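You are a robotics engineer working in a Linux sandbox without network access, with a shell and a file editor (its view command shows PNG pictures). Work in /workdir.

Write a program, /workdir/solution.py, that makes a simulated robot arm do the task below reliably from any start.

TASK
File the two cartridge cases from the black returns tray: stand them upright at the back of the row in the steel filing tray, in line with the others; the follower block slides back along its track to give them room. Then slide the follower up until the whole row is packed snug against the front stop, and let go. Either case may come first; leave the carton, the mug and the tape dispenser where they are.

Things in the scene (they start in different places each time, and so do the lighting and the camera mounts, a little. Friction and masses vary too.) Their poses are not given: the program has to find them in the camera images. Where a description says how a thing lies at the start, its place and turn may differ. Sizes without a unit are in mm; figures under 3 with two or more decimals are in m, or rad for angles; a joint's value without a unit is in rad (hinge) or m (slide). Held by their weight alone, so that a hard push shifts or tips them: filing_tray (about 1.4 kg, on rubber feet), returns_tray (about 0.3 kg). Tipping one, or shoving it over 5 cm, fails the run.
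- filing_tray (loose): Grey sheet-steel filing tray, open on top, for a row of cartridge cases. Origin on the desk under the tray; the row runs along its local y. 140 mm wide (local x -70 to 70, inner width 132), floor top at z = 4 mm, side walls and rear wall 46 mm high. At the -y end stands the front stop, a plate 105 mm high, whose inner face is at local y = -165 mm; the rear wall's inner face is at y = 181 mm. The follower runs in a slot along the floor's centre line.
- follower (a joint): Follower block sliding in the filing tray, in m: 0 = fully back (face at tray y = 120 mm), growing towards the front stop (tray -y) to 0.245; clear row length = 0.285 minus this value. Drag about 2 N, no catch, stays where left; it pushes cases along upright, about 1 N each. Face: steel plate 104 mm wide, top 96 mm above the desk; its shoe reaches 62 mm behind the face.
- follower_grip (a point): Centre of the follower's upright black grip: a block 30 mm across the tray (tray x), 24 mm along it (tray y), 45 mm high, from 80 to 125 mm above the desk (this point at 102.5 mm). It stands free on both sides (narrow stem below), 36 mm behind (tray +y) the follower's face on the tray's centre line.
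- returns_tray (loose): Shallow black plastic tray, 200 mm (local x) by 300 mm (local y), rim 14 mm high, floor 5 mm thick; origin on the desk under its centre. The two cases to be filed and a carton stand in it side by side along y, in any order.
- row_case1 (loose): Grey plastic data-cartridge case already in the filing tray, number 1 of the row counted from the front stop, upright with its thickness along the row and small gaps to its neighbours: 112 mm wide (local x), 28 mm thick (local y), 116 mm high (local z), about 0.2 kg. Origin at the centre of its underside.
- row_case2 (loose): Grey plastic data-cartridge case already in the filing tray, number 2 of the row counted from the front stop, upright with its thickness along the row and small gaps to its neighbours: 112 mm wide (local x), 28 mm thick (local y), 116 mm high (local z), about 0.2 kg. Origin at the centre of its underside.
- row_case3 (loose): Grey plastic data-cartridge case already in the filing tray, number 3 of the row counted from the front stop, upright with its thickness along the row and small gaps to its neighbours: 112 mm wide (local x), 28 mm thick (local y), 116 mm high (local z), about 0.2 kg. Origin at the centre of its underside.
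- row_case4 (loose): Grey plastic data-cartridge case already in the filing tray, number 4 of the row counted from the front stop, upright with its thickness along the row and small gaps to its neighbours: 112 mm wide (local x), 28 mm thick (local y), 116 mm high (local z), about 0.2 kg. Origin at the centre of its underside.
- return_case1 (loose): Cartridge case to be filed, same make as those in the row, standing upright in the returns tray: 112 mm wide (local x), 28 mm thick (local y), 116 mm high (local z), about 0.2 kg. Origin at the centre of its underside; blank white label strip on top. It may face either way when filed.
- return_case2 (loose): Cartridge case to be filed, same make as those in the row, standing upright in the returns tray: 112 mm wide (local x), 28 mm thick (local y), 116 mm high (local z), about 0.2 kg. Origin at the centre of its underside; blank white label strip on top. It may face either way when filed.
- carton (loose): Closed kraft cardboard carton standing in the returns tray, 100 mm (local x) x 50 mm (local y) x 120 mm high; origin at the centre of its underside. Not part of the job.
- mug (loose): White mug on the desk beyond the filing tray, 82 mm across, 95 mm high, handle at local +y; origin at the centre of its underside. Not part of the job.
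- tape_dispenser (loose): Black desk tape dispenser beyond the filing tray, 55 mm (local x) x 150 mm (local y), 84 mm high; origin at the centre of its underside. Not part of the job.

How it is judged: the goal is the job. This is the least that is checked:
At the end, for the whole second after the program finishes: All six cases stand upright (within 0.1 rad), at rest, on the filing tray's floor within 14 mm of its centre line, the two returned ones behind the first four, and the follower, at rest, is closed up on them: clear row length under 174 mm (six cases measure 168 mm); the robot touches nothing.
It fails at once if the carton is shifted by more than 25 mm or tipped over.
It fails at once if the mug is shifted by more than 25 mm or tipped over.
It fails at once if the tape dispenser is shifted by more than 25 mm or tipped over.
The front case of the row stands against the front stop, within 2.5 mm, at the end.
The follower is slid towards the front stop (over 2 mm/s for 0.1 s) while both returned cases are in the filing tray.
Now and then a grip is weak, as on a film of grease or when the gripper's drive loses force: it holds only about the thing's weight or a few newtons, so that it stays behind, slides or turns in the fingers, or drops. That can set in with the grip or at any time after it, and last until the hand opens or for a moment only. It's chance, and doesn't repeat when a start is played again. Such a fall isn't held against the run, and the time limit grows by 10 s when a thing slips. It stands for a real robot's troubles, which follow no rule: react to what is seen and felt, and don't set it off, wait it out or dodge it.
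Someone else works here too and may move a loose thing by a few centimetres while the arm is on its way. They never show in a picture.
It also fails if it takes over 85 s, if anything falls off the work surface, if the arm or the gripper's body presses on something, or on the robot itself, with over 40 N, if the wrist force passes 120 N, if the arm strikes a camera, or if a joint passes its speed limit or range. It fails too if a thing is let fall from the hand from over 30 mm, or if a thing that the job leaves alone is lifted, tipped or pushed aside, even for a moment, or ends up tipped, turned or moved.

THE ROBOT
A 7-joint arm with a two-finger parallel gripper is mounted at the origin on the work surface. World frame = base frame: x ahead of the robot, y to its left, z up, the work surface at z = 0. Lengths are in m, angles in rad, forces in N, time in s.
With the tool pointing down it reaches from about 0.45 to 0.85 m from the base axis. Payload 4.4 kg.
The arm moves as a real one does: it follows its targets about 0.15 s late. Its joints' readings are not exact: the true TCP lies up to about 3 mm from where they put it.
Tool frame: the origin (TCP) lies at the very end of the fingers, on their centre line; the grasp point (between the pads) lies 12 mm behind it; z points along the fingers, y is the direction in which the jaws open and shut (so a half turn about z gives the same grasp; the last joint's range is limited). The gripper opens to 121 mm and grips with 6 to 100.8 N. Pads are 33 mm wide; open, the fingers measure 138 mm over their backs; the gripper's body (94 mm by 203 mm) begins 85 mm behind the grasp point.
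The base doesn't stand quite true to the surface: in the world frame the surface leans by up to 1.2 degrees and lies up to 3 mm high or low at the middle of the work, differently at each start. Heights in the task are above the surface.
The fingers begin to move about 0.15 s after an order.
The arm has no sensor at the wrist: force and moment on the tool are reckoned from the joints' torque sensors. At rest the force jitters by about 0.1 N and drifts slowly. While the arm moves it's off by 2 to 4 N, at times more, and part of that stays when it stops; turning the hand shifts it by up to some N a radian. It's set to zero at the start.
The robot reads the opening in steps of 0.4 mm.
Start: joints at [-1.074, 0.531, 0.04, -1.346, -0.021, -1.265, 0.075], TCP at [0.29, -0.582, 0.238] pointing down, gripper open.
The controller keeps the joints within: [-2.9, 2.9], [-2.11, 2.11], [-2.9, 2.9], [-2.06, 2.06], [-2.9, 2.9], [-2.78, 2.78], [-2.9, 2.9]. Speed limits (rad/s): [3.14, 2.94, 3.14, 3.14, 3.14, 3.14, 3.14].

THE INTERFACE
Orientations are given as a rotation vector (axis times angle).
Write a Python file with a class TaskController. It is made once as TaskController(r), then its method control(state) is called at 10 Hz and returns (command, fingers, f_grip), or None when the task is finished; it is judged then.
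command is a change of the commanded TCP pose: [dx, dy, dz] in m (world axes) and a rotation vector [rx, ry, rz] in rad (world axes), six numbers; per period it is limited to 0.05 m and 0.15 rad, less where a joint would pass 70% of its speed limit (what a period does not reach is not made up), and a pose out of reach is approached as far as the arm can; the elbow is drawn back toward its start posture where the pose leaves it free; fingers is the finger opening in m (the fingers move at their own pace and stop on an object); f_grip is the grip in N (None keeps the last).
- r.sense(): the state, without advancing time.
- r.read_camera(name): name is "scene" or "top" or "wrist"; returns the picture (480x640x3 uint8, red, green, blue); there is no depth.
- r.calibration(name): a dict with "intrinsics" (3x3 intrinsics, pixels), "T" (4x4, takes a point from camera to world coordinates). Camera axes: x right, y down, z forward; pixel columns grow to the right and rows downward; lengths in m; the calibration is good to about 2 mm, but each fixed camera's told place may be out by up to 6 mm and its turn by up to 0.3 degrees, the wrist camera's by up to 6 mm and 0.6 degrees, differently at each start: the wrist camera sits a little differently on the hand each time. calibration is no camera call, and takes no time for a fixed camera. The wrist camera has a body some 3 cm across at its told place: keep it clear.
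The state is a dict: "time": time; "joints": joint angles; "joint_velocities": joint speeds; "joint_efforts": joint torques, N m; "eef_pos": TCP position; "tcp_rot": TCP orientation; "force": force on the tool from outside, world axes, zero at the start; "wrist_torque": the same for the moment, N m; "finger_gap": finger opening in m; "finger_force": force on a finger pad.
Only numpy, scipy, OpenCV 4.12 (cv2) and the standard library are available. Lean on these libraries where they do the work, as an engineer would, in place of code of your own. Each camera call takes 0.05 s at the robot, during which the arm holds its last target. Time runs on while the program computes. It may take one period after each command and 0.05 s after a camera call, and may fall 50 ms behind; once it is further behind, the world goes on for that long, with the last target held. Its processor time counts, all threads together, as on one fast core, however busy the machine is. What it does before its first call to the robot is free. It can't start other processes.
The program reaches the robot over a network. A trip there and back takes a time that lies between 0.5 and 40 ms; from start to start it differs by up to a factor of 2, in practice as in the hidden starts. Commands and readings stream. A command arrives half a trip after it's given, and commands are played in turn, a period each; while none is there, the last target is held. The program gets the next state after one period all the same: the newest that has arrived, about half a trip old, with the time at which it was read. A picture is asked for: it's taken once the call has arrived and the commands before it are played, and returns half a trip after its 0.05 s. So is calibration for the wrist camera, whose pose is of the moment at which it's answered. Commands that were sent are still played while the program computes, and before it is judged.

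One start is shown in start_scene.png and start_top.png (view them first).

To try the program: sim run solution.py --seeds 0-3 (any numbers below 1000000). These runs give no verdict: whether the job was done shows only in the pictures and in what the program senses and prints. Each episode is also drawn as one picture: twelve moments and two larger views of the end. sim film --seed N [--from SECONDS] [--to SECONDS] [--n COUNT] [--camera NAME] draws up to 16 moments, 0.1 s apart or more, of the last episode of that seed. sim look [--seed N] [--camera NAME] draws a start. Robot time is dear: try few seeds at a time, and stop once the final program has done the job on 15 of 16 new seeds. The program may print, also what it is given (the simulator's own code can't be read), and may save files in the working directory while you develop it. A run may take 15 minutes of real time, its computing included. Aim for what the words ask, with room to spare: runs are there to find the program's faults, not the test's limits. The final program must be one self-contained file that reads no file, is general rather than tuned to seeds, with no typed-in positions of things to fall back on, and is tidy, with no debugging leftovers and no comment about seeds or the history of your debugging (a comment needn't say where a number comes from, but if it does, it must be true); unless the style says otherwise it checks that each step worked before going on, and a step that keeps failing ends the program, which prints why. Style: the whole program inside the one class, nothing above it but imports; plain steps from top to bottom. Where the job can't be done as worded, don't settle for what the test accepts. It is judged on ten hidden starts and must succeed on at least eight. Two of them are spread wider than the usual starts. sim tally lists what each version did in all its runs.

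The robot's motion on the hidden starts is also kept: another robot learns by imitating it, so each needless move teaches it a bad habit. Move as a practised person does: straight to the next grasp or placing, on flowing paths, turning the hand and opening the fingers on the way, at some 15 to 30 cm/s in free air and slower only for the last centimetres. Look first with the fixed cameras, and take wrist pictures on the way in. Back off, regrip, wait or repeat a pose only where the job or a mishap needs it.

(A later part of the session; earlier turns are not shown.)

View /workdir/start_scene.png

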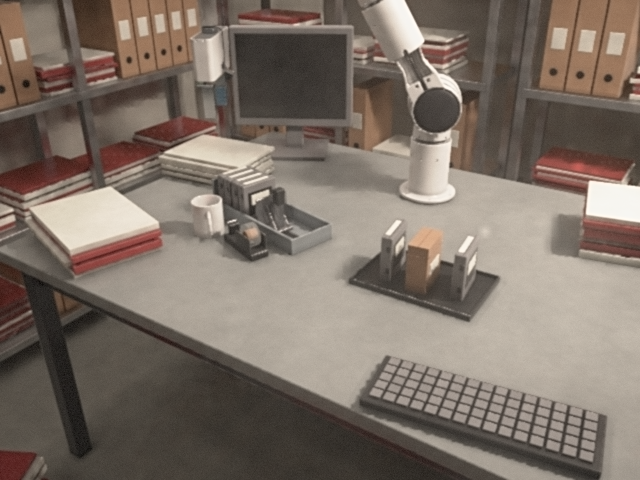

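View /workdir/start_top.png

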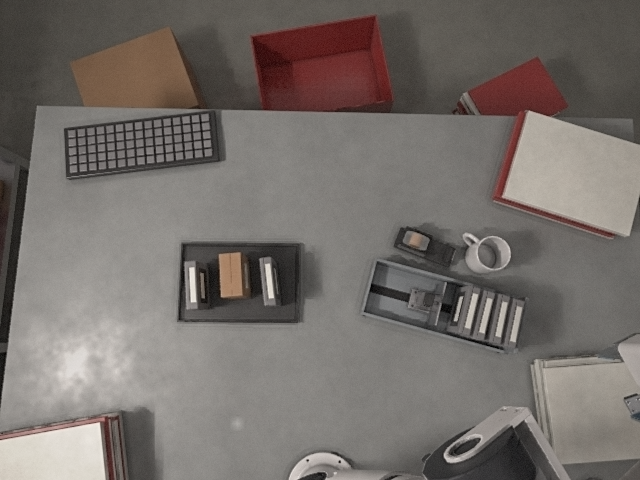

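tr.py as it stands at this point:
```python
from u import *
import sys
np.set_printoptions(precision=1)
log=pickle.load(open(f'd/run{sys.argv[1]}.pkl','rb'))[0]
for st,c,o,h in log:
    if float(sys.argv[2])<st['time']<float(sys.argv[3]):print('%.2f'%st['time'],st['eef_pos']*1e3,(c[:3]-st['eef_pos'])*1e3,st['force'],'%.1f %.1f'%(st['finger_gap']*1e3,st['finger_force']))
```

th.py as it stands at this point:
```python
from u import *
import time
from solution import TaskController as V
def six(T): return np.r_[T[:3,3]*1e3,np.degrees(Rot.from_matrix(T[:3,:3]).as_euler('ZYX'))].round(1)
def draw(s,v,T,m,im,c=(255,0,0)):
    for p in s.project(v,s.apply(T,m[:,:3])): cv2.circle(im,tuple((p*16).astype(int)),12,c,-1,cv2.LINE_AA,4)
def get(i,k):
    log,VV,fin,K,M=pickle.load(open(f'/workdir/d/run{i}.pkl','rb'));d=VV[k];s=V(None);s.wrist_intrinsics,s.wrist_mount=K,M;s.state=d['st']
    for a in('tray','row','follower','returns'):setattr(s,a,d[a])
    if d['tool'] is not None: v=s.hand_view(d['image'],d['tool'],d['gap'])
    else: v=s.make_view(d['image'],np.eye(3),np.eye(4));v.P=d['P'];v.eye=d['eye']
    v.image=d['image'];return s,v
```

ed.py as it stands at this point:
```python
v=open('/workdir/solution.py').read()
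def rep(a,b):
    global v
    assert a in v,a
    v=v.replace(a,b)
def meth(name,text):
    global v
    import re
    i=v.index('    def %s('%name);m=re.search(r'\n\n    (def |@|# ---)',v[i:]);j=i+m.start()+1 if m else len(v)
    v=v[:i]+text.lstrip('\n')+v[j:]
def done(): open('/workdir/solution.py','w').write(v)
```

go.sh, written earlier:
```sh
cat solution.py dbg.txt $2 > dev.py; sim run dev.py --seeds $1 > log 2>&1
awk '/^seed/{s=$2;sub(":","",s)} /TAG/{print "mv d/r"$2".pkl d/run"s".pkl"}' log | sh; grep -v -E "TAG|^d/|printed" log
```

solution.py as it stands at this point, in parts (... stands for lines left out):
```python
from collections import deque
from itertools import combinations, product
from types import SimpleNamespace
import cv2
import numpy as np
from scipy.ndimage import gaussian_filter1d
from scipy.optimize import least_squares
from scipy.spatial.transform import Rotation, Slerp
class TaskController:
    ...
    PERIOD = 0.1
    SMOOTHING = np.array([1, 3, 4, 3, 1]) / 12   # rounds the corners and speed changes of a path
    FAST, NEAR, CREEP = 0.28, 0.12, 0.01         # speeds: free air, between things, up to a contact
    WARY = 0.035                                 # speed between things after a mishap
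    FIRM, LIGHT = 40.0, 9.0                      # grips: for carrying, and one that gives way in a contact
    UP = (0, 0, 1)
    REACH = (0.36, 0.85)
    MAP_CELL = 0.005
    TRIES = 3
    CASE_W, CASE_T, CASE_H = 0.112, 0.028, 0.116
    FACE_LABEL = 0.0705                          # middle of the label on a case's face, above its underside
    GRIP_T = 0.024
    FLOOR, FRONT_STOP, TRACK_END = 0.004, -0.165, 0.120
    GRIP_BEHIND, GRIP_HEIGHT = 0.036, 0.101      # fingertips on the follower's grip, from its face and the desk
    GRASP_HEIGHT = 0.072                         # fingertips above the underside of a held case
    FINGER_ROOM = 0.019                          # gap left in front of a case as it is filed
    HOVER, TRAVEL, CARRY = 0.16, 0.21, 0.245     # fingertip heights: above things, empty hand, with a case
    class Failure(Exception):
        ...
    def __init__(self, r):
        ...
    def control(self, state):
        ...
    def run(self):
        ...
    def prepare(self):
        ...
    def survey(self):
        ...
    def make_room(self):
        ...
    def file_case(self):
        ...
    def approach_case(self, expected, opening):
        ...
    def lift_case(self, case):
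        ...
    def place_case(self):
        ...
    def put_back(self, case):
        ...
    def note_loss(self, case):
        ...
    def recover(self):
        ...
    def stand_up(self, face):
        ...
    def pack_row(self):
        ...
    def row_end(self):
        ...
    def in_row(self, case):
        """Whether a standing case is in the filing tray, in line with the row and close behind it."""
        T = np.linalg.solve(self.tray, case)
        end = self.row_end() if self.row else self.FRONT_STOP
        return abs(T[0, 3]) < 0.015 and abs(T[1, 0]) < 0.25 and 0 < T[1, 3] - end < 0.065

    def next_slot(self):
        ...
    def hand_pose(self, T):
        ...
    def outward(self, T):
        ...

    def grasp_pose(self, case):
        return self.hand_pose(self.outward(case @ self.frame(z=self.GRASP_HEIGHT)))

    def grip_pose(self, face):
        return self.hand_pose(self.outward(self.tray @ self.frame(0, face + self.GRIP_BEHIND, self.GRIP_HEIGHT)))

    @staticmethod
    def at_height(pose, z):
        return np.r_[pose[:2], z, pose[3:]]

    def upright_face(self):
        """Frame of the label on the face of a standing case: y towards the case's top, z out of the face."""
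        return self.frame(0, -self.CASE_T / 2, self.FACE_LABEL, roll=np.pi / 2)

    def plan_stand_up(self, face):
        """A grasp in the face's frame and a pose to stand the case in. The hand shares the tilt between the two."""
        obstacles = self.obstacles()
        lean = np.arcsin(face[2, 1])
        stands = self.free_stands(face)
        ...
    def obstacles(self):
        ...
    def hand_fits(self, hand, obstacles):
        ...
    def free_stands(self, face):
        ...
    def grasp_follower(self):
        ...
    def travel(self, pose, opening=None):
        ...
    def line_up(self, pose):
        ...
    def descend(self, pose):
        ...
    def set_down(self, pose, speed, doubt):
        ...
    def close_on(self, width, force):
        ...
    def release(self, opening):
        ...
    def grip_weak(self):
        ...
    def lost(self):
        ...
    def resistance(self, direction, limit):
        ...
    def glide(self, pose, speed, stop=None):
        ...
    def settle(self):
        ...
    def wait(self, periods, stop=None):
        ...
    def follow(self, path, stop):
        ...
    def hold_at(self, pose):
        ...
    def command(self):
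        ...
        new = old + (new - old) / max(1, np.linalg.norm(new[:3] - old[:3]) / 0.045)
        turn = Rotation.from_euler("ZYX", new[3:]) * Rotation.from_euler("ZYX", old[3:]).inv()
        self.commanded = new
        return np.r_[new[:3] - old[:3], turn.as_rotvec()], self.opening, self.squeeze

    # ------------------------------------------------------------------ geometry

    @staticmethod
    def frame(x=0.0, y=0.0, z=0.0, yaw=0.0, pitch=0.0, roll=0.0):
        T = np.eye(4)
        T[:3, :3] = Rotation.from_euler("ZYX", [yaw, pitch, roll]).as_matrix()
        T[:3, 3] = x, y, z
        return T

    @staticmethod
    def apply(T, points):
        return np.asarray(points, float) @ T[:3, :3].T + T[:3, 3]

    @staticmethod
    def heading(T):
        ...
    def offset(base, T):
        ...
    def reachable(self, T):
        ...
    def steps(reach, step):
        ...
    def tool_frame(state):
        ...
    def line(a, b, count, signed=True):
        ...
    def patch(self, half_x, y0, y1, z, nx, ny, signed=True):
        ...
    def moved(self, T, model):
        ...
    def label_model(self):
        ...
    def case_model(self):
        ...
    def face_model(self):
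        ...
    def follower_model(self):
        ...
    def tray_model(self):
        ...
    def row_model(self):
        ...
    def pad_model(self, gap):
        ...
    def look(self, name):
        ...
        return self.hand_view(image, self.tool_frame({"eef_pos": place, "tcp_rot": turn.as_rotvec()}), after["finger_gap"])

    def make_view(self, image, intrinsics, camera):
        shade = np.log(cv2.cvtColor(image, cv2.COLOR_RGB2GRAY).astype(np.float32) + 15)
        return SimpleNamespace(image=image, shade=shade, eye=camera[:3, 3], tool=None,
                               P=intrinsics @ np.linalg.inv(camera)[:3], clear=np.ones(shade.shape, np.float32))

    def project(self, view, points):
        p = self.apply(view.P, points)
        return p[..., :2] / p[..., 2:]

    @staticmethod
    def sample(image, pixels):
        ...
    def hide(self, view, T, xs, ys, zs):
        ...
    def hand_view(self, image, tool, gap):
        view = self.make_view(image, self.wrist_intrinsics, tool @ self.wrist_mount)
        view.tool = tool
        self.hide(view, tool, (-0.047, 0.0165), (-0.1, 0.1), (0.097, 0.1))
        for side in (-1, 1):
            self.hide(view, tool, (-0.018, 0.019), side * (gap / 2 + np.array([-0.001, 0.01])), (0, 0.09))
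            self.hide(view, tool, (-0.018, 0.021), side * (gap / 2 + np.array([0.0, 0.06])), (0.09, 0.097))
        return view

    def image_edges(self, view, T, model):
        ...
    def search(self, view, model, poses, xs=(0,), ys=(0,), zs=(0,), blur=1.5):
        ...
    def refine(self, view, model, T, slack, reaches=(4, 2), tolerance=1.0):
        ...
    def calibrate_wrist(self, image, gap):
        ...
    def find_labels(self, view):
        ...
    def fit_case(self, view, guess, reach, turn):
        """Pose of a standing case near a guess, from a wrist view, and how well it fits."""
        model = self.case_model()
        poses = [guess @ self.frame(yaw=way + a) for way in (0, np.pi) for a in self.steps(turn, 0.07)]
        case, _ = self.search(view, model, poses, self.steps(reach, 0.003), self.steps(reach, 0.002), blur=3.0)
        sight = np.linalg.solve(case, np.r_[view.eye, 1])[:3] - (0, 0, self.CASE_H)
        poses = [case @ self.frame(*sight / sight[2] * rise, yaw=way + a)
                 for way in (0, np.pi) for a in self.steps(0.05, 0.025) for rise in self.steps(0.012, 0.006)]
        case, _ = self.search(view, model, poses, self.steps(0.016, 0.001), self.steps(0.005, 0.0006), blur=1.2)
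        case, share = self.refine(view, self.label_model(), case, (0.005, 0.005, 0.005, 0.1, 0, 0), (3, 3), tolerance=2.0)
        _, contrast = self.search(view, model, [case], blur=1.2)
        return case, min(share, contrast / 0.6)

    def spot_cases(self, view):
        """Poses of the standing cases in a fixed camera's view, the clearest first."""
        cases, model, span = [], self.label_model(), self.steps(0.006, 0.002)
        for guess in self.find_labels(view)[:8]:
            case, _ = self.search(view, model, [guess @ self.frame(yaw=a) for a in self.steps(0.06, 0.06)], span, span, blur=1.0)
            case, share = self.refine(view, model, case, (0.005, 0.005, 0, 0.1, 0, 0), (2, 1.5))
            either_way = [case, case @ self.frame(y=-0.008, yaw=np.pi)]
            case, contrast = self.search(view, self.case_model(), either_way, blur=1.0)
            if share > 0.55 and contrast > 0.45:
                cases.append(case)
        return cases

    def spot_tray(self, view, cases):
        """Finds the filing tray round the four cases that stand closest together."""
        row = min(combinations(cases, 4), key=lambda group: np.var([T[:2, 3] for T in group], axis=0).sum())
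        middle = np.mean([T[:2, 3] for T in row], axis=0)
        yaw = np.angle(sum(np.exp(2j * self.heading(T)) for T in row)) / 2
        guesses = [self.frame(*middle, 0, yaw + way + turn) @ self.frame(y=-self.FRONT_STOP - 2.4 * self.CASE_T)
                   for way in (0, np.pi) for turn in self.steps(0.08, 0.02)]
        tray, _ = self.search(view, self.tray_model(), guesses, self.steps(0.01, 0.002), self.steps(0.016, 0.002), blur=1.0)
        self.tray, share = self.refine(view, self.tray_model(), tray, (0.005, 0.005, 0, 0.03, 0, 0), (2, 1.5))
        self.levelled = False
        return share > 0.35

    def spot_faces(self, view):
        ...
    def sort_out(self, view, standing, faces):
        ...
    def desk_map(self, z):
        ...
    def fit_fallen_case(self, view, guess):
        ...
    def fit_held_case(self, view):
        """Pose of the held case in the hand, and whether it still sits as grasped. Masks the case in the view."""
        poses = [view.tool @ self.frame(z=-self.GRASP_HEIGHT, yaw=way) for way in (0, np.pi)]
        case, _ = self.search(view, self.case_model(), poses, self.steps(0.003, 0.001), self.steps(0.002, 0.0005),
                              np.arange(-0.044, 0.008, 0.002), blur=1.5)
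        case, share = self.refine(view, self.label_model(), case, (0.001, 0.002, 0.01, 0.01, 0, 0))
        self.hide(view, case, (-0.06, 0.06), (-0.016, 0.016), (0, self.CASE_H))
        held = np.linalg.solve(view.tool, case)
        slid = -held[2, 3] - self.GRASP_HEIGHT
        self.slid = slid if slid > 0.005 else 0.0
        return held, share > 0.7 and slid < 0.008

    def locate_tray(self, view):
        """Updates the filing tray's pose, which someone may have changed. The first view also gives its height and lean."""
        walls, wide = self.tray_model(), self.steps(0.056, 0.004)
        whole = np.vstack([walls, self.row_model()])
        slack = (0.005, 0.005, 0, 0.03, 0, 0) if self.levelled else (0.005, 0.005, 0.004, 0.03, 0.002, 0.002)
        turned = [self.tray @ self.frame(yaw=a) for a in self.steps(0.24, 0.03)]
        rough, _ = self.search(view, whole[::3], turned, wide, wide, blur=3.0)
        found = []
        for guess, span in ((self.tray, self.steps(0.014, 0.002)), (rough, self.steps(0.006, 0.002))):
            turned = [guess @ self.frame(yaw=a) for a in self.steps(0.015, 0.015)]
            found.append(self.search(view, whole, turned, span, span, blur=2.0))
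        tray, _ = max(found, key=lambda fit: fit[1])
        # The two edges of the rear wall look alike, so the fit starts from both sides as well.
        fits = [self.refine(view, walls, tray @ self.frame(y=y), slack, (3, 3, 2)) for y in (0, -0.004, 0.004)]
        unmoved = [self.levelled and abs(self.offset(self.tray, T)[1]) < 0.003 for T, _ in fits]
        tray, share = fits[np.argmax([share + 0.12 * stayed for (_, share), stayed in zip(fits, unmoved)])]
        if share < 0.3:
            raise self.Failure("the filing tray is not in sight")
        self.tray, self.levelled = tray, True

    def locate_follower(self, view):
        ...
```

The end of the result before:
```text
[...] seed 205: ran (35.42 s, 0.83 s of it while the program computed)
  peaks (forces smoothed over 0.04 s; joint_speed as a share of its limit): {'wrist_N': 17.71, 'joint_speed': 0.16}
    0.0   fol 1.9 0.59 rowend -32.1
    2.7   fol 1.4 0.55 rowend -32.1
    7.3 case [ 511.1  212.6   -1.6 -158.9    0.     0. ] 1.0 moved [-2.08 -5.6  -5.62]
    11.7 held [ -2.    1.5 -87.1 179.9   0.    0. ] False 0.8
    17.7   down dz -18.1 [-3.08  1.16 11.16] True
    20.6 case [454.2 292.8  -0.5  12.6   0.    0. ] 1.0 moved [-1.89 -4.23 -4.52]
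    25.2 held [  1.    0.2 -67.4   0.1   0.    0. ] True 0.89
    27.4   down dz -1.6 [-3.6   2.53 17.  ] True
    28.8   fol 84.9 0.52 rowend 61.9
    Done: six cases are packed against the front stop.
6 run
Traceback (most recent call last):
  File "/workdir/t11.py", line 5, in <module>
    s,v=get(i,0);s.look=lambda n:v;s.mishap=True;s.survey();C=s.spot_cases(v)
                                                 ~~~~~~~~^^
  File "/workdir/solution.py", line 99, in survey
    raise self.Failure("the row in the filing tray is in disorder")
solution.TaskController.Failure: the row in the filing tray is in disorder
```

```bash
cd /workdir; python3 tr.py 203 8.8 10.6; cat > t12.py <<'E'
from th import *
for i in range(100,140):
    s,v=get(i,0);s.look=lambda n:v
    for m in (False,True):
        s.mishap=m
        try:s.survey();assert not s.fallen and len(s.returns)==2
        except Exception as e:print(i,m,e,[(six(f),c) for f,c in s.spot_faces(v)],six(s.tray))
    if len(s.spot_cases(v))>6:print(i,'extra',six(s.spot_cases(v)[6]))
L=[]
for i,k in((205,3),(205,5),(200,3)):
    s,v=get(i,k);h,_=s.fit_held_case(v);o=v.image.copy();draw(s,v,v.tool@h,s.case_model(),o);L.append(cv2.resize(o[100:390,220:420],None,fx=3,fy=3))
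save('w',grid(L,3))
E
OPENBLAS_NUM_THREADS=1 python3 t12.py
```

View /workdir/pics/w.png

```text
8.86 [481.  213.1  71. ] [ 0.2  0.2 -1.5] [-0.8 -1.8 -0.6] 45.9 0.0
8.96 [481.2 213.3  70.4] [-0.   0.  -0.9] [-1.1 -1.8 -0.4] 45.5 0.0
9.06 [481.3 213.3  70.4] [-0.1  0.  -0.9] [-1.2 -1.8 -0.3] 33.3 0.0
9.16 [481.2 213.4  70.4] [-0.  -0.   0.9] [-0.8 -1.3  3. ] 27.8 40.0
9.26 [481.3 213.4  70.4] [-0.1 -0.   8.3] [-1.1 -1.2  3.7] 27.8 40.0
9.36 [481.  213.2  70.5] [ 0.   0.  -0.1] [-0.7 -1.4 -2. ] 27.8 11.3
9.46 [480.1 212.8  73.2] [ 1.   0.5 -3. ] [-1.1 -2.  -3.1] 27.8 9.0
9.56 [481.1 213.2  74.6] [ 0.1  0.1 -4.8] [-1.1 -2.2 -2.9] 27.8 9.0
9.66 [481.5 213.5  72.3] [-0.3 -0.2 -2.8] [-1.3 -2.1 -3.5] 27.8 9.0
9.76 [481.3 213.4  71. ] [-0.1 -0.1 -1.5] [-2.6 -0.3 13.5] 27.8 9.0
9.86 [481.3 213.4  71. ] [-0.1 -0.1 -1.5] [-2.7 -1.7  7.9] 27.8 9.0
9.96 [481.3 213.4  70.9] [-0.1 -0.1 -1.4] [-2.2 -2.4 -1.2] 28.6 0.0
10.06 [481.3 213.3  70.3] [-0.1 -0.   1. ] [-1.3 -2.4 -1.5] 34.9 0.0
10.16 [481.1 213.2  70. ] [0.1 0.1 8.9] [-1.4 -2.5 -1.5] 35.7 0.0
10.26 [481.  213.1  70.1] [ 0.2  0.3 23.9] [-1.1 -2.5 -2.1] 36.1 0.0
10.36 [480.2 212.7  73.6] [ 1.   0.6 41.1] [-0.8 -2.5 -3.9] 36.1 0.0
10.46 [480.2 213.   83.9] [ 1.   0.4 53.7] [-1.  -1.7 -5. ] 36.1 0.0
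10.56 [480.6 213.4 100.8] [ 0.6 -0.1 60.2] [-0.2 -1.5 -5.6] 36.1 0.0
102 extra [ 742.6 -406.3    4.   162.6    0.     0. ]
120 False the row in the filing tray is in disorder [] [ 592.7 -208.2    0.     4.5    0.     0. ]
120 True the row in the filing tray is in disorder [] [ 592.7 -208.2    0.     4.5    0.     0. ]
128 extra [ 321.9 -532.8    4.    95.8    0.     0. ]
136 extra [ 327.1 -541.4    4.    96.4    0.     0. ]
```

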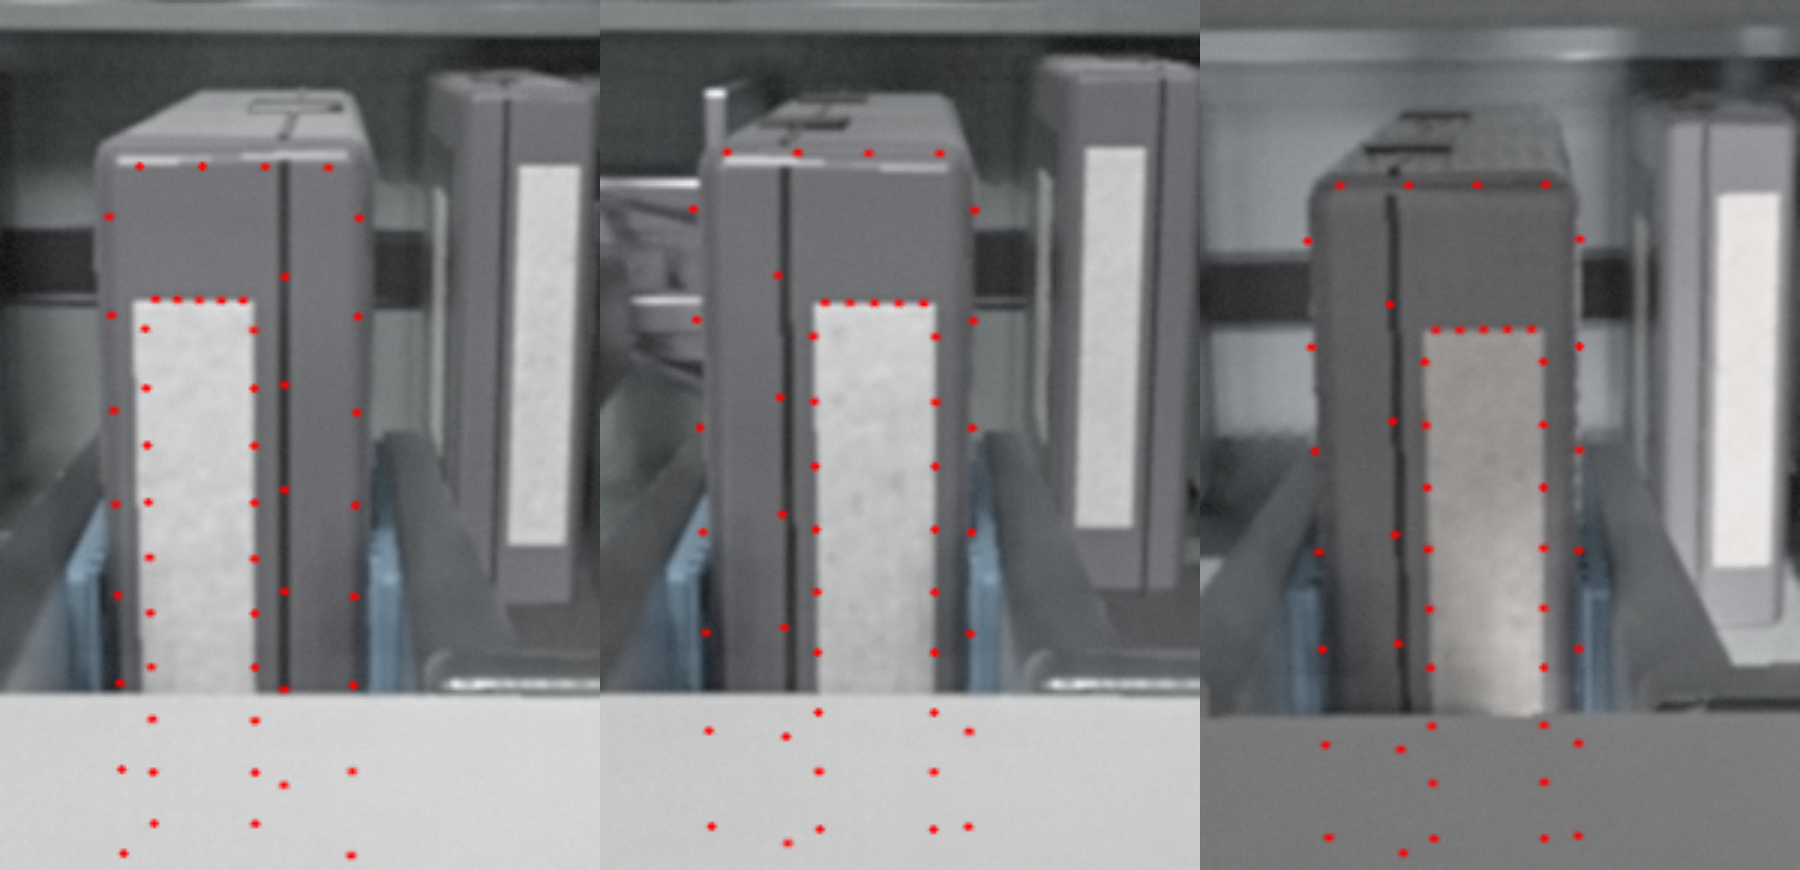

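```bash
cd /workdir; python3 - <<'E'
from ed import *
rep("""(0.097, 0.1))
""","""(0.097, 0.1))
        view.clear_of_body = view.clear.copy()
""")
rep("""        case, _ = self.search(view, self.case_model(), poses, self.steps(0.003, 0.001), self.steps(0.002, 0.0005),""",
"""        # The case's top is nearer to the camera than the fingertips, so they hide none of it.
        near = SimpleNamespace(shade=view.shade, P=view.P, clear=view.clear_of_body)
        case, _ = self.search(near, self.case_model(), poses, self.steps(0.003, 0.001), self.steps(0.0012, 0.0004),""")
rep("self.refine(view, self.label_model(), case, (0.001,","self.refine(near, self.label_model(), case, (0.001,")
done()
E
cat > t13.py <<'E'
from th import *
for i in [2,3,4,5,8,10,11,12,13,14,15,200,201,202,204,205]:
  for k in (3,5):
    s,v=get(i,k);h,ok=s.fit_held_case(v);print(i,six(h)[:3],ok,end=' | ')
  print()
s,v=get(120,0)
for g in s.find_labels(v):print(six(g))
C=s.spot_cases(v);s.spot_tray(v,C)
for c in C:print(six(np.linalg.solve(s.tray,c)))
E
python3 t13.py
```

```text
2 [  0.3   0.2 -69.9] True | 2 [ -0.2   0.3 -72.1] True | 
3 [  0.2  -0.3 -72. ] True | 3 [  0.8  -0.5 -68.6] True | 
4 [  0.7   0.  -73.3] True | 4 [  0.3  -0.2 -71.3] True | 
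5 [ -0.3  -0.4 -73. ] True | 5 [  0.4  -0.4 -70.2] True | 
8 [  -1.6    0.3 -111.1] False | 8 [  0.5   0.3 -70.4] True | 
10 [  0.4  -0.3 -75.1] True | 10 [  0.8  -0.4 -72.2] True | 
11 [  0.9   0.6 -69.7] True | 11 [ -0.5   0.6 -72. ] True | 
12 [  0.2  -0.  -70.7] True | 12 [  0.9  -0.3 -67.4] True | 
13 [ -1.    0.2 -73.1] True | 13 [ -0.7   0.3 -70.7] True | 
14 [  0.3   0.1 -68.5] True | 14 [ -1.5   0.2 -73.5] True | 
15 [  1.4  -0.7 -70.7] True | 15 [  1.4  -0.4 -69.7] True | 
200 [  0.4   0.2 -67.7] True | 200 [ -0.5   0.9 -71.3] True | 
201 [ -0.7   0.1 -74.2] True | 201 [ -0.    0.  -70.1] True | 
202 [ -0.1   0.1 -74.2] True | 202 [  0.2   0.  -70.5] True | 
204 [  0.4   0.  -72. ] True | 204 [  0.5  -0.3 -69.6] True | 
205 [  0.8   0.7 -70.2] True | 205 [  1.    0.2 -67.2] True | 
[ 597.6 -274.3    4.     6.     0.     0. ]
[ 602.7 -342.1    4.     6.     0.     0. ]
[ 608.5 -377.7    4.     6.     0.     0. ]
[662.5 210.6   4.   12.    0.    0. ]
[ 599.2 -308.3    4.     6.     0.     0. ]
[645.2 297.    4.   18.    0.    0. ]
[ -1.  -62.1   4.    0.9   0.    0. ]
[  -0.8 -130.2    4.     0.3    0.     0. ]
[   2.9 -165.3    4.    -0.3    0.     0. ]
[101.6 416.1   4.    9.5   0.    0. ]
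[ -1.8 -97.5   4.   -0.9   0.    0. ]
[ 89.9 503.7   4.   11.9   0.    0. ]
```

```bash
cd /workdir; python3 - <<'E'
from ed import *
rep("self.steps(0.01, 0.002), self.steps(0.016, 0.002), blur=1.0)","self.steps(0.01, 0.002), self.steps(0.007, 0.001), blur=1.0)")
rep("""        self.tray, self.levelled = tray, True
""","""        if not self.levelled:
            row, _ = self.search(view, self.row_model(), [tray], ys=self.steps(0.01, 0.0005))
            self.row = [np.linalg.solve(tray, row) @ case for case in self.row]
        self.tray, self.levelled = tray, True
""")
rep("""which someone may have changed. The first view also gives its height and lean.""","""which someone may have changed.
        The first wrist view also gives its height and lean, and the row's place in it.""")
done()
E
cat > t14.py <<'E'
from th import *
R=[]
for i in list(range(100,140))+list(range(16))+list(range(200,206)):
    s,v=get(i,0);s.look=lambda n:v;s.mishap=False;s.survey();R.append((s.row[0][1,3],s.row_end(),s.follower))
print(np.min(R,0),np.max(R,0))
rng=np.random.default_rng(0)
for i in list(range(16))+list(range(200,206)):
    o=[]
    for e,mv in ((0,0),(-.005,0),(.005,0),(0,1),(0,1),(0,1)):
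        s,v=get(i,1);s.levelled=False;s.tray=s.tray@s.frame(y=e)@s.frame(*rng.uniform(-.04,.04,2)*mv,0,rng.uniform(-.15,.15)*mv);s.row=[s.frame(y=-e)@c for c in s.row];s.locate_tray(v);o.append((s.tray[1,3],s.row_end()))
    o=np.array(o)*1e3;print(i,(o[:,0]-o[0,0]).round(1),o[:,1].round(1))
E
OPENBLAS_NUM_THREADS=1 python3 t14.py
```

```text
[-0.1526 -0.0369 -0.0215] [-0.1414 -0.0269  0.0391]
0 [ 0.  -0.  -0.1  0.1  0.  -0. ] [-30.8 -30.8 -30.8 -30.8 -30.8 -30.8]
1 [ 0.  0.  4. -0. -0.  0.] [-31.1 -31.1 -35.1 -31.1 -31.1 -31.1]
2 [ 0. -0. -0. -0.  0. -0.] [-30.9 -30.9 -30.9 -30.9 -30.9 -30.9]
3 [ 0.   0.   7.1 -0.  -0.   0.1] [-33.2 -33.2 -40.2 -33.2 -33.2 -33.2]
4 [  0.  -12.9   0.    0.    0.    0. ] [-30.1 -16.6 -30.1 -30.1 -30.1 -30.1]
5 [ 0.  -4.1 -0.   0.   0.1  0. ] [-31. -27. -31. -31. -31. -31.]
6 [ 0.  0. -0.  0.  0.  0.] [-32.8 -32.3 -32.8 -32.8 -32.8 -32.8]
7 [ 0.  -0.1 -0.  -0.1 -0.  -0. ] [-32.4 -32.4 -32.9 -32.9 -32.4 -32.9]
8 [ 0.  -0.1  4.5 -0.  -0.  -0. ] [-31.6 -31.6 -36.1 -31.6 -31.6 -31.6]
9 [ 0.   0.   0.1 -0.   0.  -0. ] [-29.3 -29.3 -29.3 -29.3 -29.3 -29.3]
10 [ 0. -0. -0.  0.  0. -0.] [-32.4 -32.4 -31.9 -32.4 -32.4 -31.9]
11 [ 0.   0.   4.5 -0.1 -0.  -0. ] [-31.6 -31.6 -36.1 -31.6 -31.6 -31.6]
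12 [0.  0.1 4.3 0.1 0.1 0.2] [-31.5 -31.5 -35.5 -31.5 -31.5 -31.5]
13 [ 0. -0. -0. -0.  0.  0.] [-28.8 -28.8 -28.8 -28.8 -28.8 -29.8]
14 [0.  0.  4.2 0.1 0.  0. ] [-32.1 -32.1 -36.1 -32.6 -32.1 -32.1]
15 [ 0.   0.   4.2 -0.  -0.   0.1] [-32.9 -32.9 -36.9 -32.9 -32.9 -32.9]
200 [ 0.   0.  -0.   0.   0.1 -0. ] [-31. -31. -31. -31. -31. -31.]
201 [ 0.   0.   4.3 -0.   0.   0.1] [-33.8 -33.8 -38.3 -33.8 -33.8 -34.3]
202 [0.  0.1 4.8 0.  0.  0.1] [-30.9 -30.9 -35.9 -30.9 -30.9 -30.9]
203 [ 0.  -0.  -0.1 -0.1 -0.1 -0.1] [-30.8 -30.8 -30.8 -30.8 -30.8 -30.8]
204 [0.  0.1 0.  0.  0.  0. ] [-32.1 -32.1 -32.1 -32.1 -32.1 -32.1]
205 [0.  0.  4.1 0.1 0.  0.1] [-31.6 -32.1 -36.1 -32.1 -32.1 -32.1]
```

```bash
cd /workdir; python3 - <<'E'
from ed import *
rep("""        # The two edges of the rear wall look alike, so the fit starts from both sides as well.
        fits = [self.refine(view, walls, tray @ self.frame(y=y), slack, (3, 3, 2)) for y in (0, -0.004, 0.004)]
""","""        # The edges of the rear wall look alike, so the fit is started from several places along the tray.
        starts = self.steps(0.004 if self.levelled else 0.012, 0.004)
        fits = [self.refine(view, walls, tray @ self.frame(y=y), slack, (3, 3, 2)) for y in starts]
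""")
done()
E
OPENBLAS_NUM_THREADS=1 python3 t14.py
```

```text
[-0.1526 -0.0369 -0.0215] [-0.1414 -0.0269  0.0391]
0 [ 0.  -0.  -0.1  0.1  0.  -0. ] [-30.8 -30.8 -30.8 -30.8 -30.8 -30.8]
1 [ 0.  0. -0. -0. -0.  0.] [-31.1 -31.1 -31.1 -31.1 -31.1 -31.1]
2 [ 0. -0. -0.  0.  0. -0.] [-30.9 -30.9 -30.9 -30.9 -30.9 -30.9]
3 [ 0.   0.  -0.   0.  -0.   0.1] [-33.2 -33.2 -33.2 -33.2 -33.2 -33.2]
4 [ 0. -0.  0.  0.  0.  0.] [-30.1 -30.1 -30.1 -30.1 -30.1 -30.1]
5 [ 0.  -0.  -0.   0.   0.1  0. ] [-31. -31. -31. -31. -31. -31.]
6 [ 0.  0. -0.  0.  0.  0.] [-32.8 -32.8 -32.8 -32.8 -32.8 -32.8]
7 [ 0.  -0.1 -0.  -0.1 -0.  -0. ] [-32.4 -32.4 -32.9 -32.9 -32.4 -32.9]
8 [ 0.  -0.1 -0.1 -0.  -0.  -0. ] [-31.6 -31.6 -31.6 -31.6 -31.6 -31.6]
9 [ 0.   0.   0.1 -0.   0.  -0. ] [-29.3 -29.3 -29.3 -29.3 -29.3 -29.3]
10 [ 0.  0. -0.  0.  0. -0.] [-32.4 -32.4 -31.9 -32.4 -32.4 -31.9]
11 [ 0.   0.  -0.  -0.1 -0.  -0. ] [-31.6 -31.6 -31.6 -31.6 -31.6 -31.6]
12 [0.  0.1 0.  0.1 0.1 0.2] [-31.5 -31.5 -31.5 -31.5 -31.5 -31.5]
13 [ 0. -0. -0. -0.  0.  0.] [-28.8 -28.8 -28.8 -28.8 -28.8 -29.8]
14 [0.  0.  0.  0.1 0.  0. ] [-32.1 -32.1 -32.1 -32.6 -32.1 -32.1]
15 [ 0.   0.   0.  -0.  -0.   0.1] [-32.9 -32.9 -32.9 -32.9 -32.9 -32.9]
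200 [ 0.   0.1 -0.   0.   0.1 -0. ] [-31. -31. -31. -31. -31. -31.]
201 [ 0.   0.  -0.  -0.   0.   0.1] [-33.8 -33.8 -33.8 -33.8 -33.8 -34.3]
202 [0.  0.1 0.1 0.  0.  0.1] [-30.9 -30.9 -30.9 -30.9 -30.9 -30.9]
203 [ 0.  -0.  -0.1 -0.1 -0.1 -0.1] [-30.8 -30.8 -30.8 -30.8 -30.8 -30.8]
204 [0.  0.1 0.  0.  0.  0. ] [-32.1 -32.1 -32.1 -32.1 -32.1 -32.1]
205 [0.  0.  0.  0.1 0.  0.1] [-31.6 -32.1 -32.1 -32.1 -32.1 -32.1]
```

```bash
cd /workdir; md5sum solution.py; sh go.sh 300-307 > a.log; grep -v -E "release at|tray \[|drawn|fol " a.log
```

```text
5110f981875dc81542f223bdd9762169  solution.py
seed 300: ran (38.58 s, 1.01 s of it while the program computed)
  peaks (forces smoothed over 0.04 s; joint_speed as a share of its limit): {'wrist_N': 16.14, 'joint_speed': 0.25}
    9.2 case [ 451.4 -129.3   -3.     2.     0.     0. ] 1.0 moved [ 0.07 -1.03 -6.99]
    13.5 held [  0.3   0.3 -69.2   0.2   0.    0. ] True 1.0
    16.0   down dz -3.3 [ 2.31 -0.31  4.87] True
    19.0 case [ 437.  -308.1   -4.4  -17.9    0.     0. ] 1.0 moved [-0.06 -0.53 -8.36]
    22.6 case [ 436.7 -309.4   -4.   -17.7    0.     0. ] 1.0 moved [-0.32 -1.39  0.4 ]
    27.6 held [ -0.4   0.1 -72.7   0.2   0.    0. ] True 0.9
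    30.1   down dz -3.3 [ 0.67  0.32 13.21] True
    Done: six cases are packed against the front stop.
seed 301: ran (34.04 s, 0.92 s of it while the program computed)
  peaks (forces smoothed over 0.04 s; joint_speed as a share of its limit): {'wrist_N': 15.43, 'joint_speed': 0.16}
    9.0 case [ 504.7 -295.8   -1.8  -40.1    0.     0. ] 1.0 moved [-2.62  9.63 -5.82]
    13.3 held [ -0.3   0.2 -73.5  -0.2   0.    0. ] True 0.9
    15.8   down dz -3.6 [ 2.28 -1.28  5.21] True
    18.7 case [ 430.  -357.4    0.8  -34.2    0.     0. ] 1.0 moved [-2.36 10.65 -3.23]
    23.6 held [  0.2   0.1 -70.6  -0.1   0.    0. ] True 1.0
    25.8   down dz -1.7 [ 2.25 -1.02  2.52] True
    Done: six cases are packed against the front stop.
seed 302: ran (35.33 s, 1.38 s of it while the program computed)
  peaks (forces smoothed over 0.04 s; joint_speed as a share of its limit): {'wrist_N': 10.18, 'joint_speed': 0.24}
    9.2 case [609.2 -39.2  -2.4  18.8   0.    0. ] 0.8 moved [-7.18  1.   -6.39]
    9.2 case [609.2 -39.2  -2.4  18.8   0.    0. ] 0.8 moved [-7.18  1.   -6.39]
    13.5 held [  1.2   0.3 -68.1  -0.1   0.   -0. ] True 0.9
    16.0   down dz -3.9 [-0.3   2.07  2.23] True
    18.5 case [ 620.6 -122.3   17.2   20.     0.     0. ] 0.7 moved [-5.08  1.75 13.25]
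    18.5 case [ 620.6 -122.3   17.2   20.     0.     0. ] 0.7 moved [-5.08  1.75 13.25]
    23.1 held [ -3.1   0.3 -91.4  -0.4   0.    0. ] False 0.91
    27.5   down dz -3.6 [-1.46  1.14  7.79] True
    Done: six cases are packed against the front stop.
seed 303: ran (34.67 s, 0.97 s of it while the program computed)
  peaks (forces smoothed over 0.04 s; joint_speed as a share of its limit): {'wrist_N': 15.89, 'joint_speed': 0.32}
    9.4 case [ 428.6 -214.2   -1.4   -1.3    0.     0. ] 1.0 moved [-4.41 -0.33 -5.37]
    13.8 held [ -0.2  -0.  -68.7   0.2   0.    0. ] True 0.89
    16.2   down dz -2.2 [-2.96  5.94 17.87] True
    19.1 case [ 459.1 -303.1   -1.7   39.2    0.     0. ] 1.0 moved [-4.51 -2.17 -5.69]
    24.1 held [ -0.1   0.  -71.3   0.1   0.    0. ] True 1.0
    26.4   down dz -2.7 [-2.34  5.61 16.56] True
    Done: six cases are packed against the front stop.
seed 304: ran (32.43 s, 0.88 s of it while the program computed)
  peaks (forces smoothed over 0.04 s; joint_speed as a share of its limit): {'wrist_N': 17.01, 'joint_speed': 0.16}
    7.5 case [426.3 291.7   4.2  16.6   0.    0. ] 1.0 moved [-1.42 -6.46  0.17]
    11.9 held [  0.7   0.5 -69.9  -0.    0.   -0. ] True 0.89
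    14.4   down dz -3.3 [ 0.28 -0.63 11.  ] True
    17.3 case [433.9 358.4   4.5  17.6   0.    0. ] 1.0 moved [-1.47 -7.69  0.48]
    21.9 held [ -0.2   0.2 -73.6  -0.    0.   -0. ] True 0.89
    24.4   down dz -3.4 [ 1.05 -2.53  8.5 ] True
    Done: six cases are packed against the front stop.
seed 305: ran (34.6 s, 0.84 s of it while the program computed)
  peaks (forces smoothed over 0.04 s; joint_speed as a share of its limit): {'wrist_N': 17.76, 'joint_speed': 0.27}
    8.8 case [ 526.7 -145.2   -5.1   22.9    0.     0. ] 1.0 moved [-3.03 -6.24 -9.14]
    13.0 held [  0.9  -0.3 -70.5   0.    0.   -0. ] True 0.95
    15.5   down dz -3.8 [-1.79  2.28 19.29] True
    18.4 case [ 566.9 -317.3   -9.4    8.7    0.     0. ] 0.94 moved [ -2.51  -7.39 -13.4 ]
    23.6 held [  0.4  -0.3 -72.8  -0.1   0.    0. ] True 1.0
    26.4   down dz -7.6 [1.67 1.03 3.06] True
    Done: six cases are packed against the front stop.
seed 306: ran (33.36 s, 0.87 s of it while the program computed)
  peaks (forces smoothed over 0.04 s; joint_speed as a share of its limit): {'wrist_N': 19.48, 'joint_speed': 0.22}
    9.4 case [434.2 -27.6   3.3   4.5   0.    0. ] 1.0 moved [-3.1  -2.96 -0.74]
    13.7 held [  0.2   0.1 -69.4   0.3   0.    0. ] True 1.0
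    15.8   down dz -1.5 [-6.34 -3.17 10.82] True
    18.4 case [ 441.7 -109.5    0.6   14.4    0.     0. ] 1.0 moved [-3.88 -3.02 -3.42]
    23.1 held [ -0.3   0.1 -72.7   0.3   0.    0. ] True 0.95
    25.2   down dz -1.7 [-4.7  -2.49  8.39] True
    Done: six cases are packed against the front stop.
seed 307: ran (1.92 s, 0.24 s of it while the program computed)
  peaks (forces smoothed over 0.04 s; joint_speed as a share of its limit): {'wrist_N': 0.02, 'joint_speed': 0.0}
    Stopped: the row in the filing tray is in disorder
8 run
```

```bash
cd /workdir; python3 tr.py 300 20.4 21.5; cat > t13.py <<'E'
from th import *
s,v=get(307,0)
C=s.spot_cases(v);s.spot_tray(v,C[:6]);o=v.image.copy();draw(s,v,s.tray,s.tray_model(),o)
for c in C:print(six(np.linalg.solve(s.tray,c)));draw(s,v,c,s.label_model(),o,(0,255,0))
L=[o]
for i,k in((302,2),(302,4),(10,2),(15,4),(305,4)):
    s,v=get(i,k);G=min(s.returns,key=lambda T:np.linalg.norm(s.offset(T,v.tool)));T,sh=s.fit_case(v,G,.016,.07);o=v.image.copy();draw(s,v,T,s.case_model(),o);L.append(cv2.resize(o[120:360,160:480],None,fx=2,fy=2))
save('w',grid(L,3))
E
python3 t13.py
```

View /workdir/pics/w.png

```text
20.45 [ 436.9 -308.3   69.3] [ 0.1  0.2 -1.7] [ 1.4 -1.2  1.5] 45.9 0.0
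20.55 [ 437.3 -308.2   68.7] [-0.3  0.1 -1. ] [ 1.  -1.2  1.4] 44.7 0.0
20.65 [ 437.3 -308.3   68.4] [-0.3  0.2 -0.8] [ 1.  -1.2  1.6] 32.1 0.0
20.75 [ 437.3 -308.3   68.3] [-0.3  0.2  1.1] [ 0.5 -0.1  5.5] 27.8 39.9
20.85 [ 437.3 -308.3   68.3] [-0.3  0.2  8.5] [ 1.2 -1.   2.3] 27.8 39.9
20.95 [ 437.2 -308.3   68.9] [-0.   0.  -0.1] [ 1.9 -1.8 -0.5] 27.8 16.3
21.05 [ 436.1 -307.8   72.3] [ 1.1 -0.5 -3.8] [ 0.8 -1.7 -1.5] 27.8 9.0
21.15 [ 437.1 -308.6   73.4] [-0.   0.4 -5.4] [ 1.  -1.7 -1.2] 27.8 9.0
21.25 [ 437.8 -308.8   71. ] [-0.8  0.7 -3.3] [ 1.4 -1.2 -1.6] 27.8 9.0
21.35 [ 437.4 -308.6   69.5] [-0.4  0.5 -1.8] [ 0.7  0.5 11.5] 27.8 9.0
21.45 [ 437.4 -308.8   69.5] [-0.4  0.8 -1.8] [-0.1  1.  13.6] 27.8 9.0
[-12.6 301.9   4.  -23.6   0.    0. ]
[ 19.4 379.4   4.  -21.1   0.    0. ]
[ -3. -46.   4.  -1.   0.   0.]
[  1.7 -79.2   4.    0.5   0.    0. ]
[ -17.4 -112.7    4.     0.2    0.     0. ]
[  -5.4 -146.     4.    -0.     0.     0. ]
```

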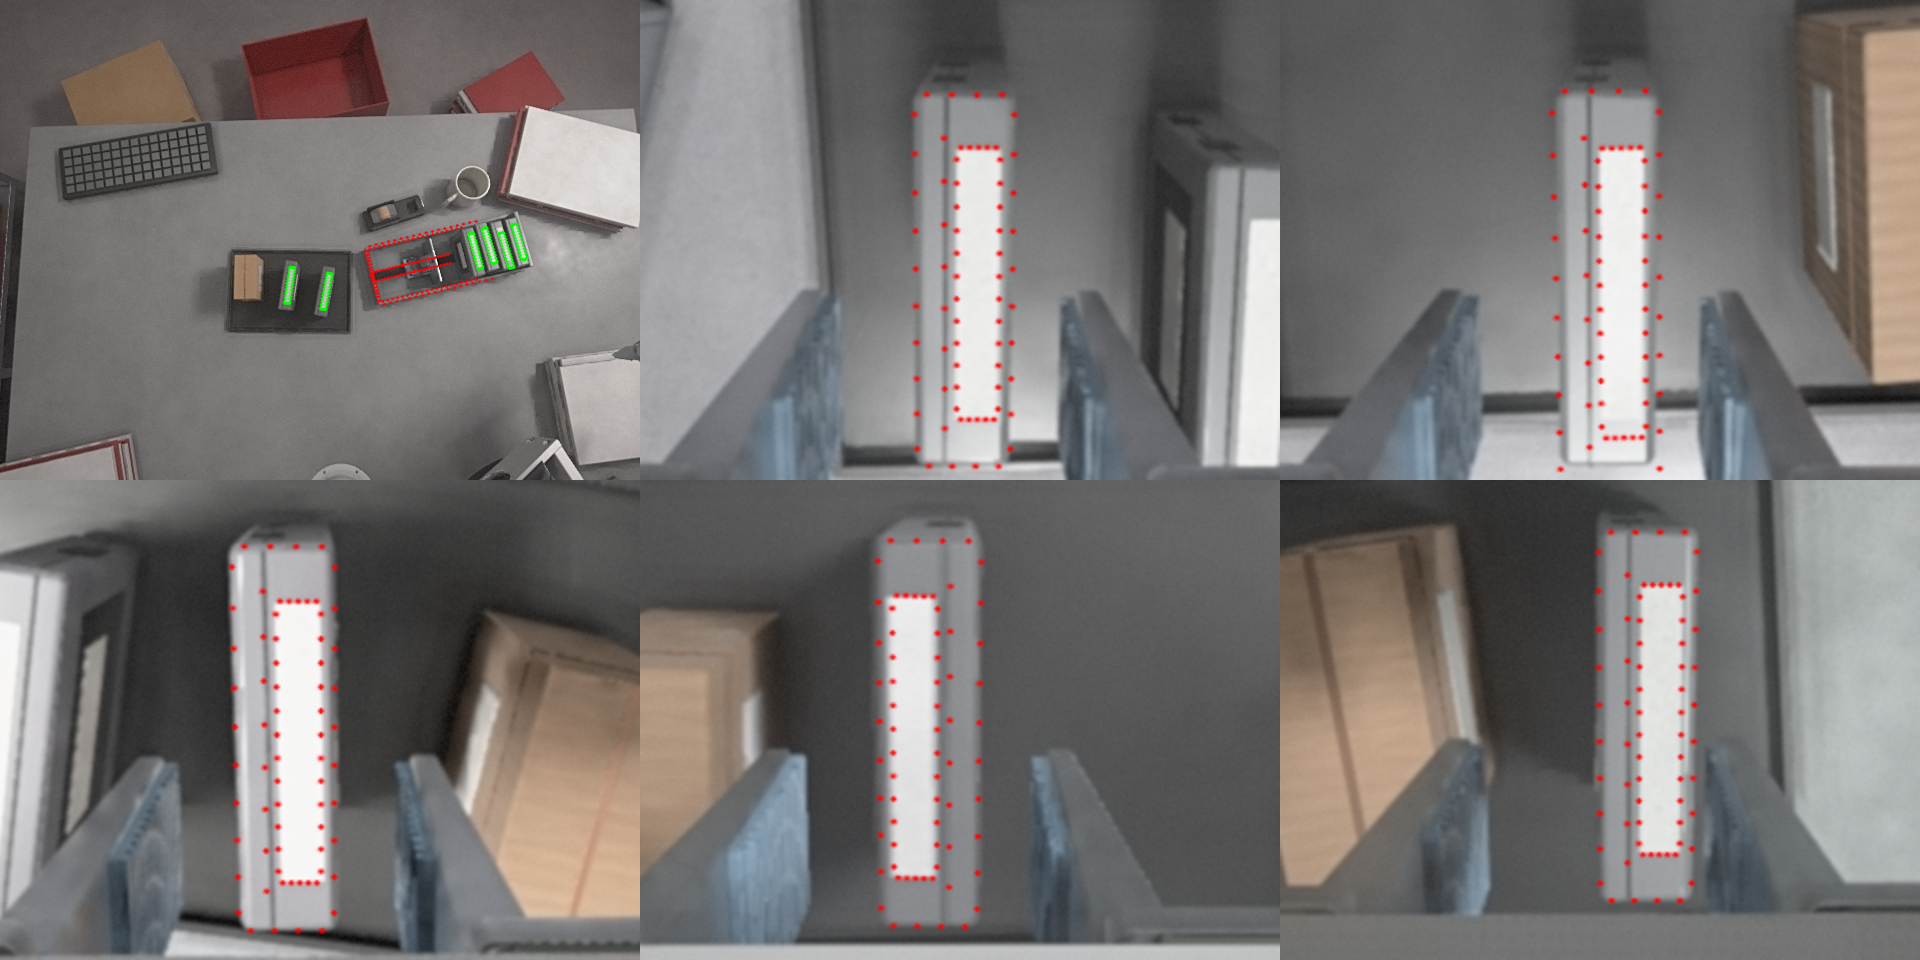

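```bash
cd /workdir; python3 - <<'E'
from ed import *
meth('spot_cases','''
    def spot_cases(self, view):
        """Poses of the standing cases in a fixed camera's view, the clearest first."""
        cases, model, linear = [], self.label_model(), self.favour_white(view)
        for guess in self.find_labels(view)[:8]:
            turned = [guess @ self.frame(yaw=a) for a in self.steps(0.06, 0.03)]
            case, _ = self.search(linear, model, turned, self.steps(0.02, 0.002), self.steps(0.007, 0.001), blur=1.0)
            case, share = self.refine(linear, model, case, (0.005, 0.005, 0, 0.1, 0, 0), (2, 1.5))
            either_way = [case, case @ self.frame(y=-0.008, yaw=np.pi)]
            case, contrast = self.search(view, self.case_model(), either_way, blur=1.0)
            if share > 0.55 and contrast > 0.45:
                cases.append(case)
        return cases
''')
rep("    def project(self,",'''    @staticmethod
    def favour_white(view):
        """The view with a tone curve under which a white label's edges outweigh the dark ones near them."""
        grey = cv2.cvtColor(view.image, cv2.COLOR_RGB2GRAY).astype(np.float32)
        return SimpleNamespace(shade=(grey / 200) ** 2, P=view.P, clear=view.clear)

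    def project(self,''')
rep("abs(T[0, 3]) < 0.015","abs(T[0, 3]) < 0.03")
rep("""        case, _ = self.search(view, model, poses, self.steps(0.016, 0.001), self.steps(0.005, 0.0006), blur=1.2)
        case, share = self.refine(view,""","""        white = self.favour_white(view)
        case, _ = self.search(white, model, poses, self.steps(0.016, 0.001), self.steps(0.005, 0.0006), blur=1.2)
        case, share = self.refine(white,""")
rep("linear = ","white = ");rep("(linear, ","(white, ")
done()
E
cat > t15.py <<'E'
from th import *
R=[]
full=[0,1,2,3,4,5,8,10,11,12,13,14,15,200,201,202,204,205,301,302,303,304,305,306]
for i in list(range(100,140))+full+[6,7,9,203,300,307]:
    s,v=get(i,0);s.look=lambda n:v;s.mishap=False;s.survey();C=s.spot_cases(v)
    R.append((s.row[0][1,3],s.row_end(),max(abs(c[0,3]) for c in s.row),min(c[0,0] for c in s.row),len(C),min(s.search(v,s.case_model(),[c],blur=1)[1] for c in C[:6]),min(s.refine(s.favour_white(v),s.label_model(),c,[0]*6,(1.5,))[1] for c in C[:6])))
print(np.min(R,0),np.max(R,0))
rng=np.random.default_rng(2)
for i in full:
  for k in(2,4):
    s,v=get(i,k);G=min(s.returns,key=lambda T:np.linalg.norm(s.offset(T,v.tool)));T,sh=s.fit_case(v,G,.016,.07);print(i,round(float(sh),2),six(T)[2],end=' | ')
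    for j in range(2):
        g=G@s.frame(*rng.uniform(-.04,.04,2),0,rng.uniform(-.3,.3)*(j%2))
        for r,t,e in((0.016, 0.07, 0.9), (0.06, 0.49, 0.55)):
            U,q=s.fit_case(v,g,r,t)
            if q>e:break
        if np.abs(U-T)[:3,3].max()>.003:print('\nDIFF',i,k,r,q,s.offset(T,U)*1e3)
E
OPENBLAS_NUM_THREADS=1 python3 t15.py
```

```text
[-0.1524 -0.0377  0.0013  0.9997  6.      0.5477  0.8529] [-0.1418 -0.0273  0.0055  1.      7.      0.7147  1.    ]
0 1.0 4.3 | 0 1.0 7.0 | 1 1.0 -2.0 | 1 1.0 -0.3 | 2 1.0 1.9 | 2 1.0 2.6 | 3 1.0 -9.9 | 3 1.0 -10.1 | 4 1.0 1.5 | 
DIFF 4 2 0.06 1.0 [35.5402 84.1657  1.8792]
4 1.0 3.1 | 5 1.0 -3.6 | 5 1.0 -5.0 | 8 1.0 -2.5 | 8 1.0 -2.1 | 10 1.0 5.2 | 10 0.97 7.1 | 11 1.0 -5.5 | 11 1.0 -7.5 | 12 1.0 -0.3 | 12 1.0 1.3 | 13 1.0 -2.1 | 13 1.0 -1.2 | 14 1.0 -1.2 | 14 1.0 0.3 | 15 1.0 -1.0 | 15 1.0 -2.0 | 200 0.92 -4.1 | 
DIFF 200 2 0.06 1.0 [26.3448 96.1369 -0.0558]
200 0.91 -5.4 | 201 1.0 -3.6 | 201 1.0 -1.3 | 202 1.0 -1.1 | 202 1.0 0.8 | 204 1.0 0.7 | 204 1.0 2.6 | 205 1.0 -3.9 | 205 1.0 -2.3 | 301 1.0 -3.6 | 301 1.0 -0.8 | 302 0.82 -3.2 | 
DIFF 302 2 0.06 0.8880097 [-19.3766 -83.8994   3.2389]

DIFF 302 2 0.06 0.88962233 [-19.4637 -83.9919   2.8924]
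302 0.72 -2.9 | 303 1.0 -2.5 | 303 1.0 -3.8 | 304 1.0 2.5 | 304 1.0 2.6 | 305 1.0 -6.2 | 305 1.0 -10.5 | 306 1.0 1.9 | 306 1.0 -0.4 |
```

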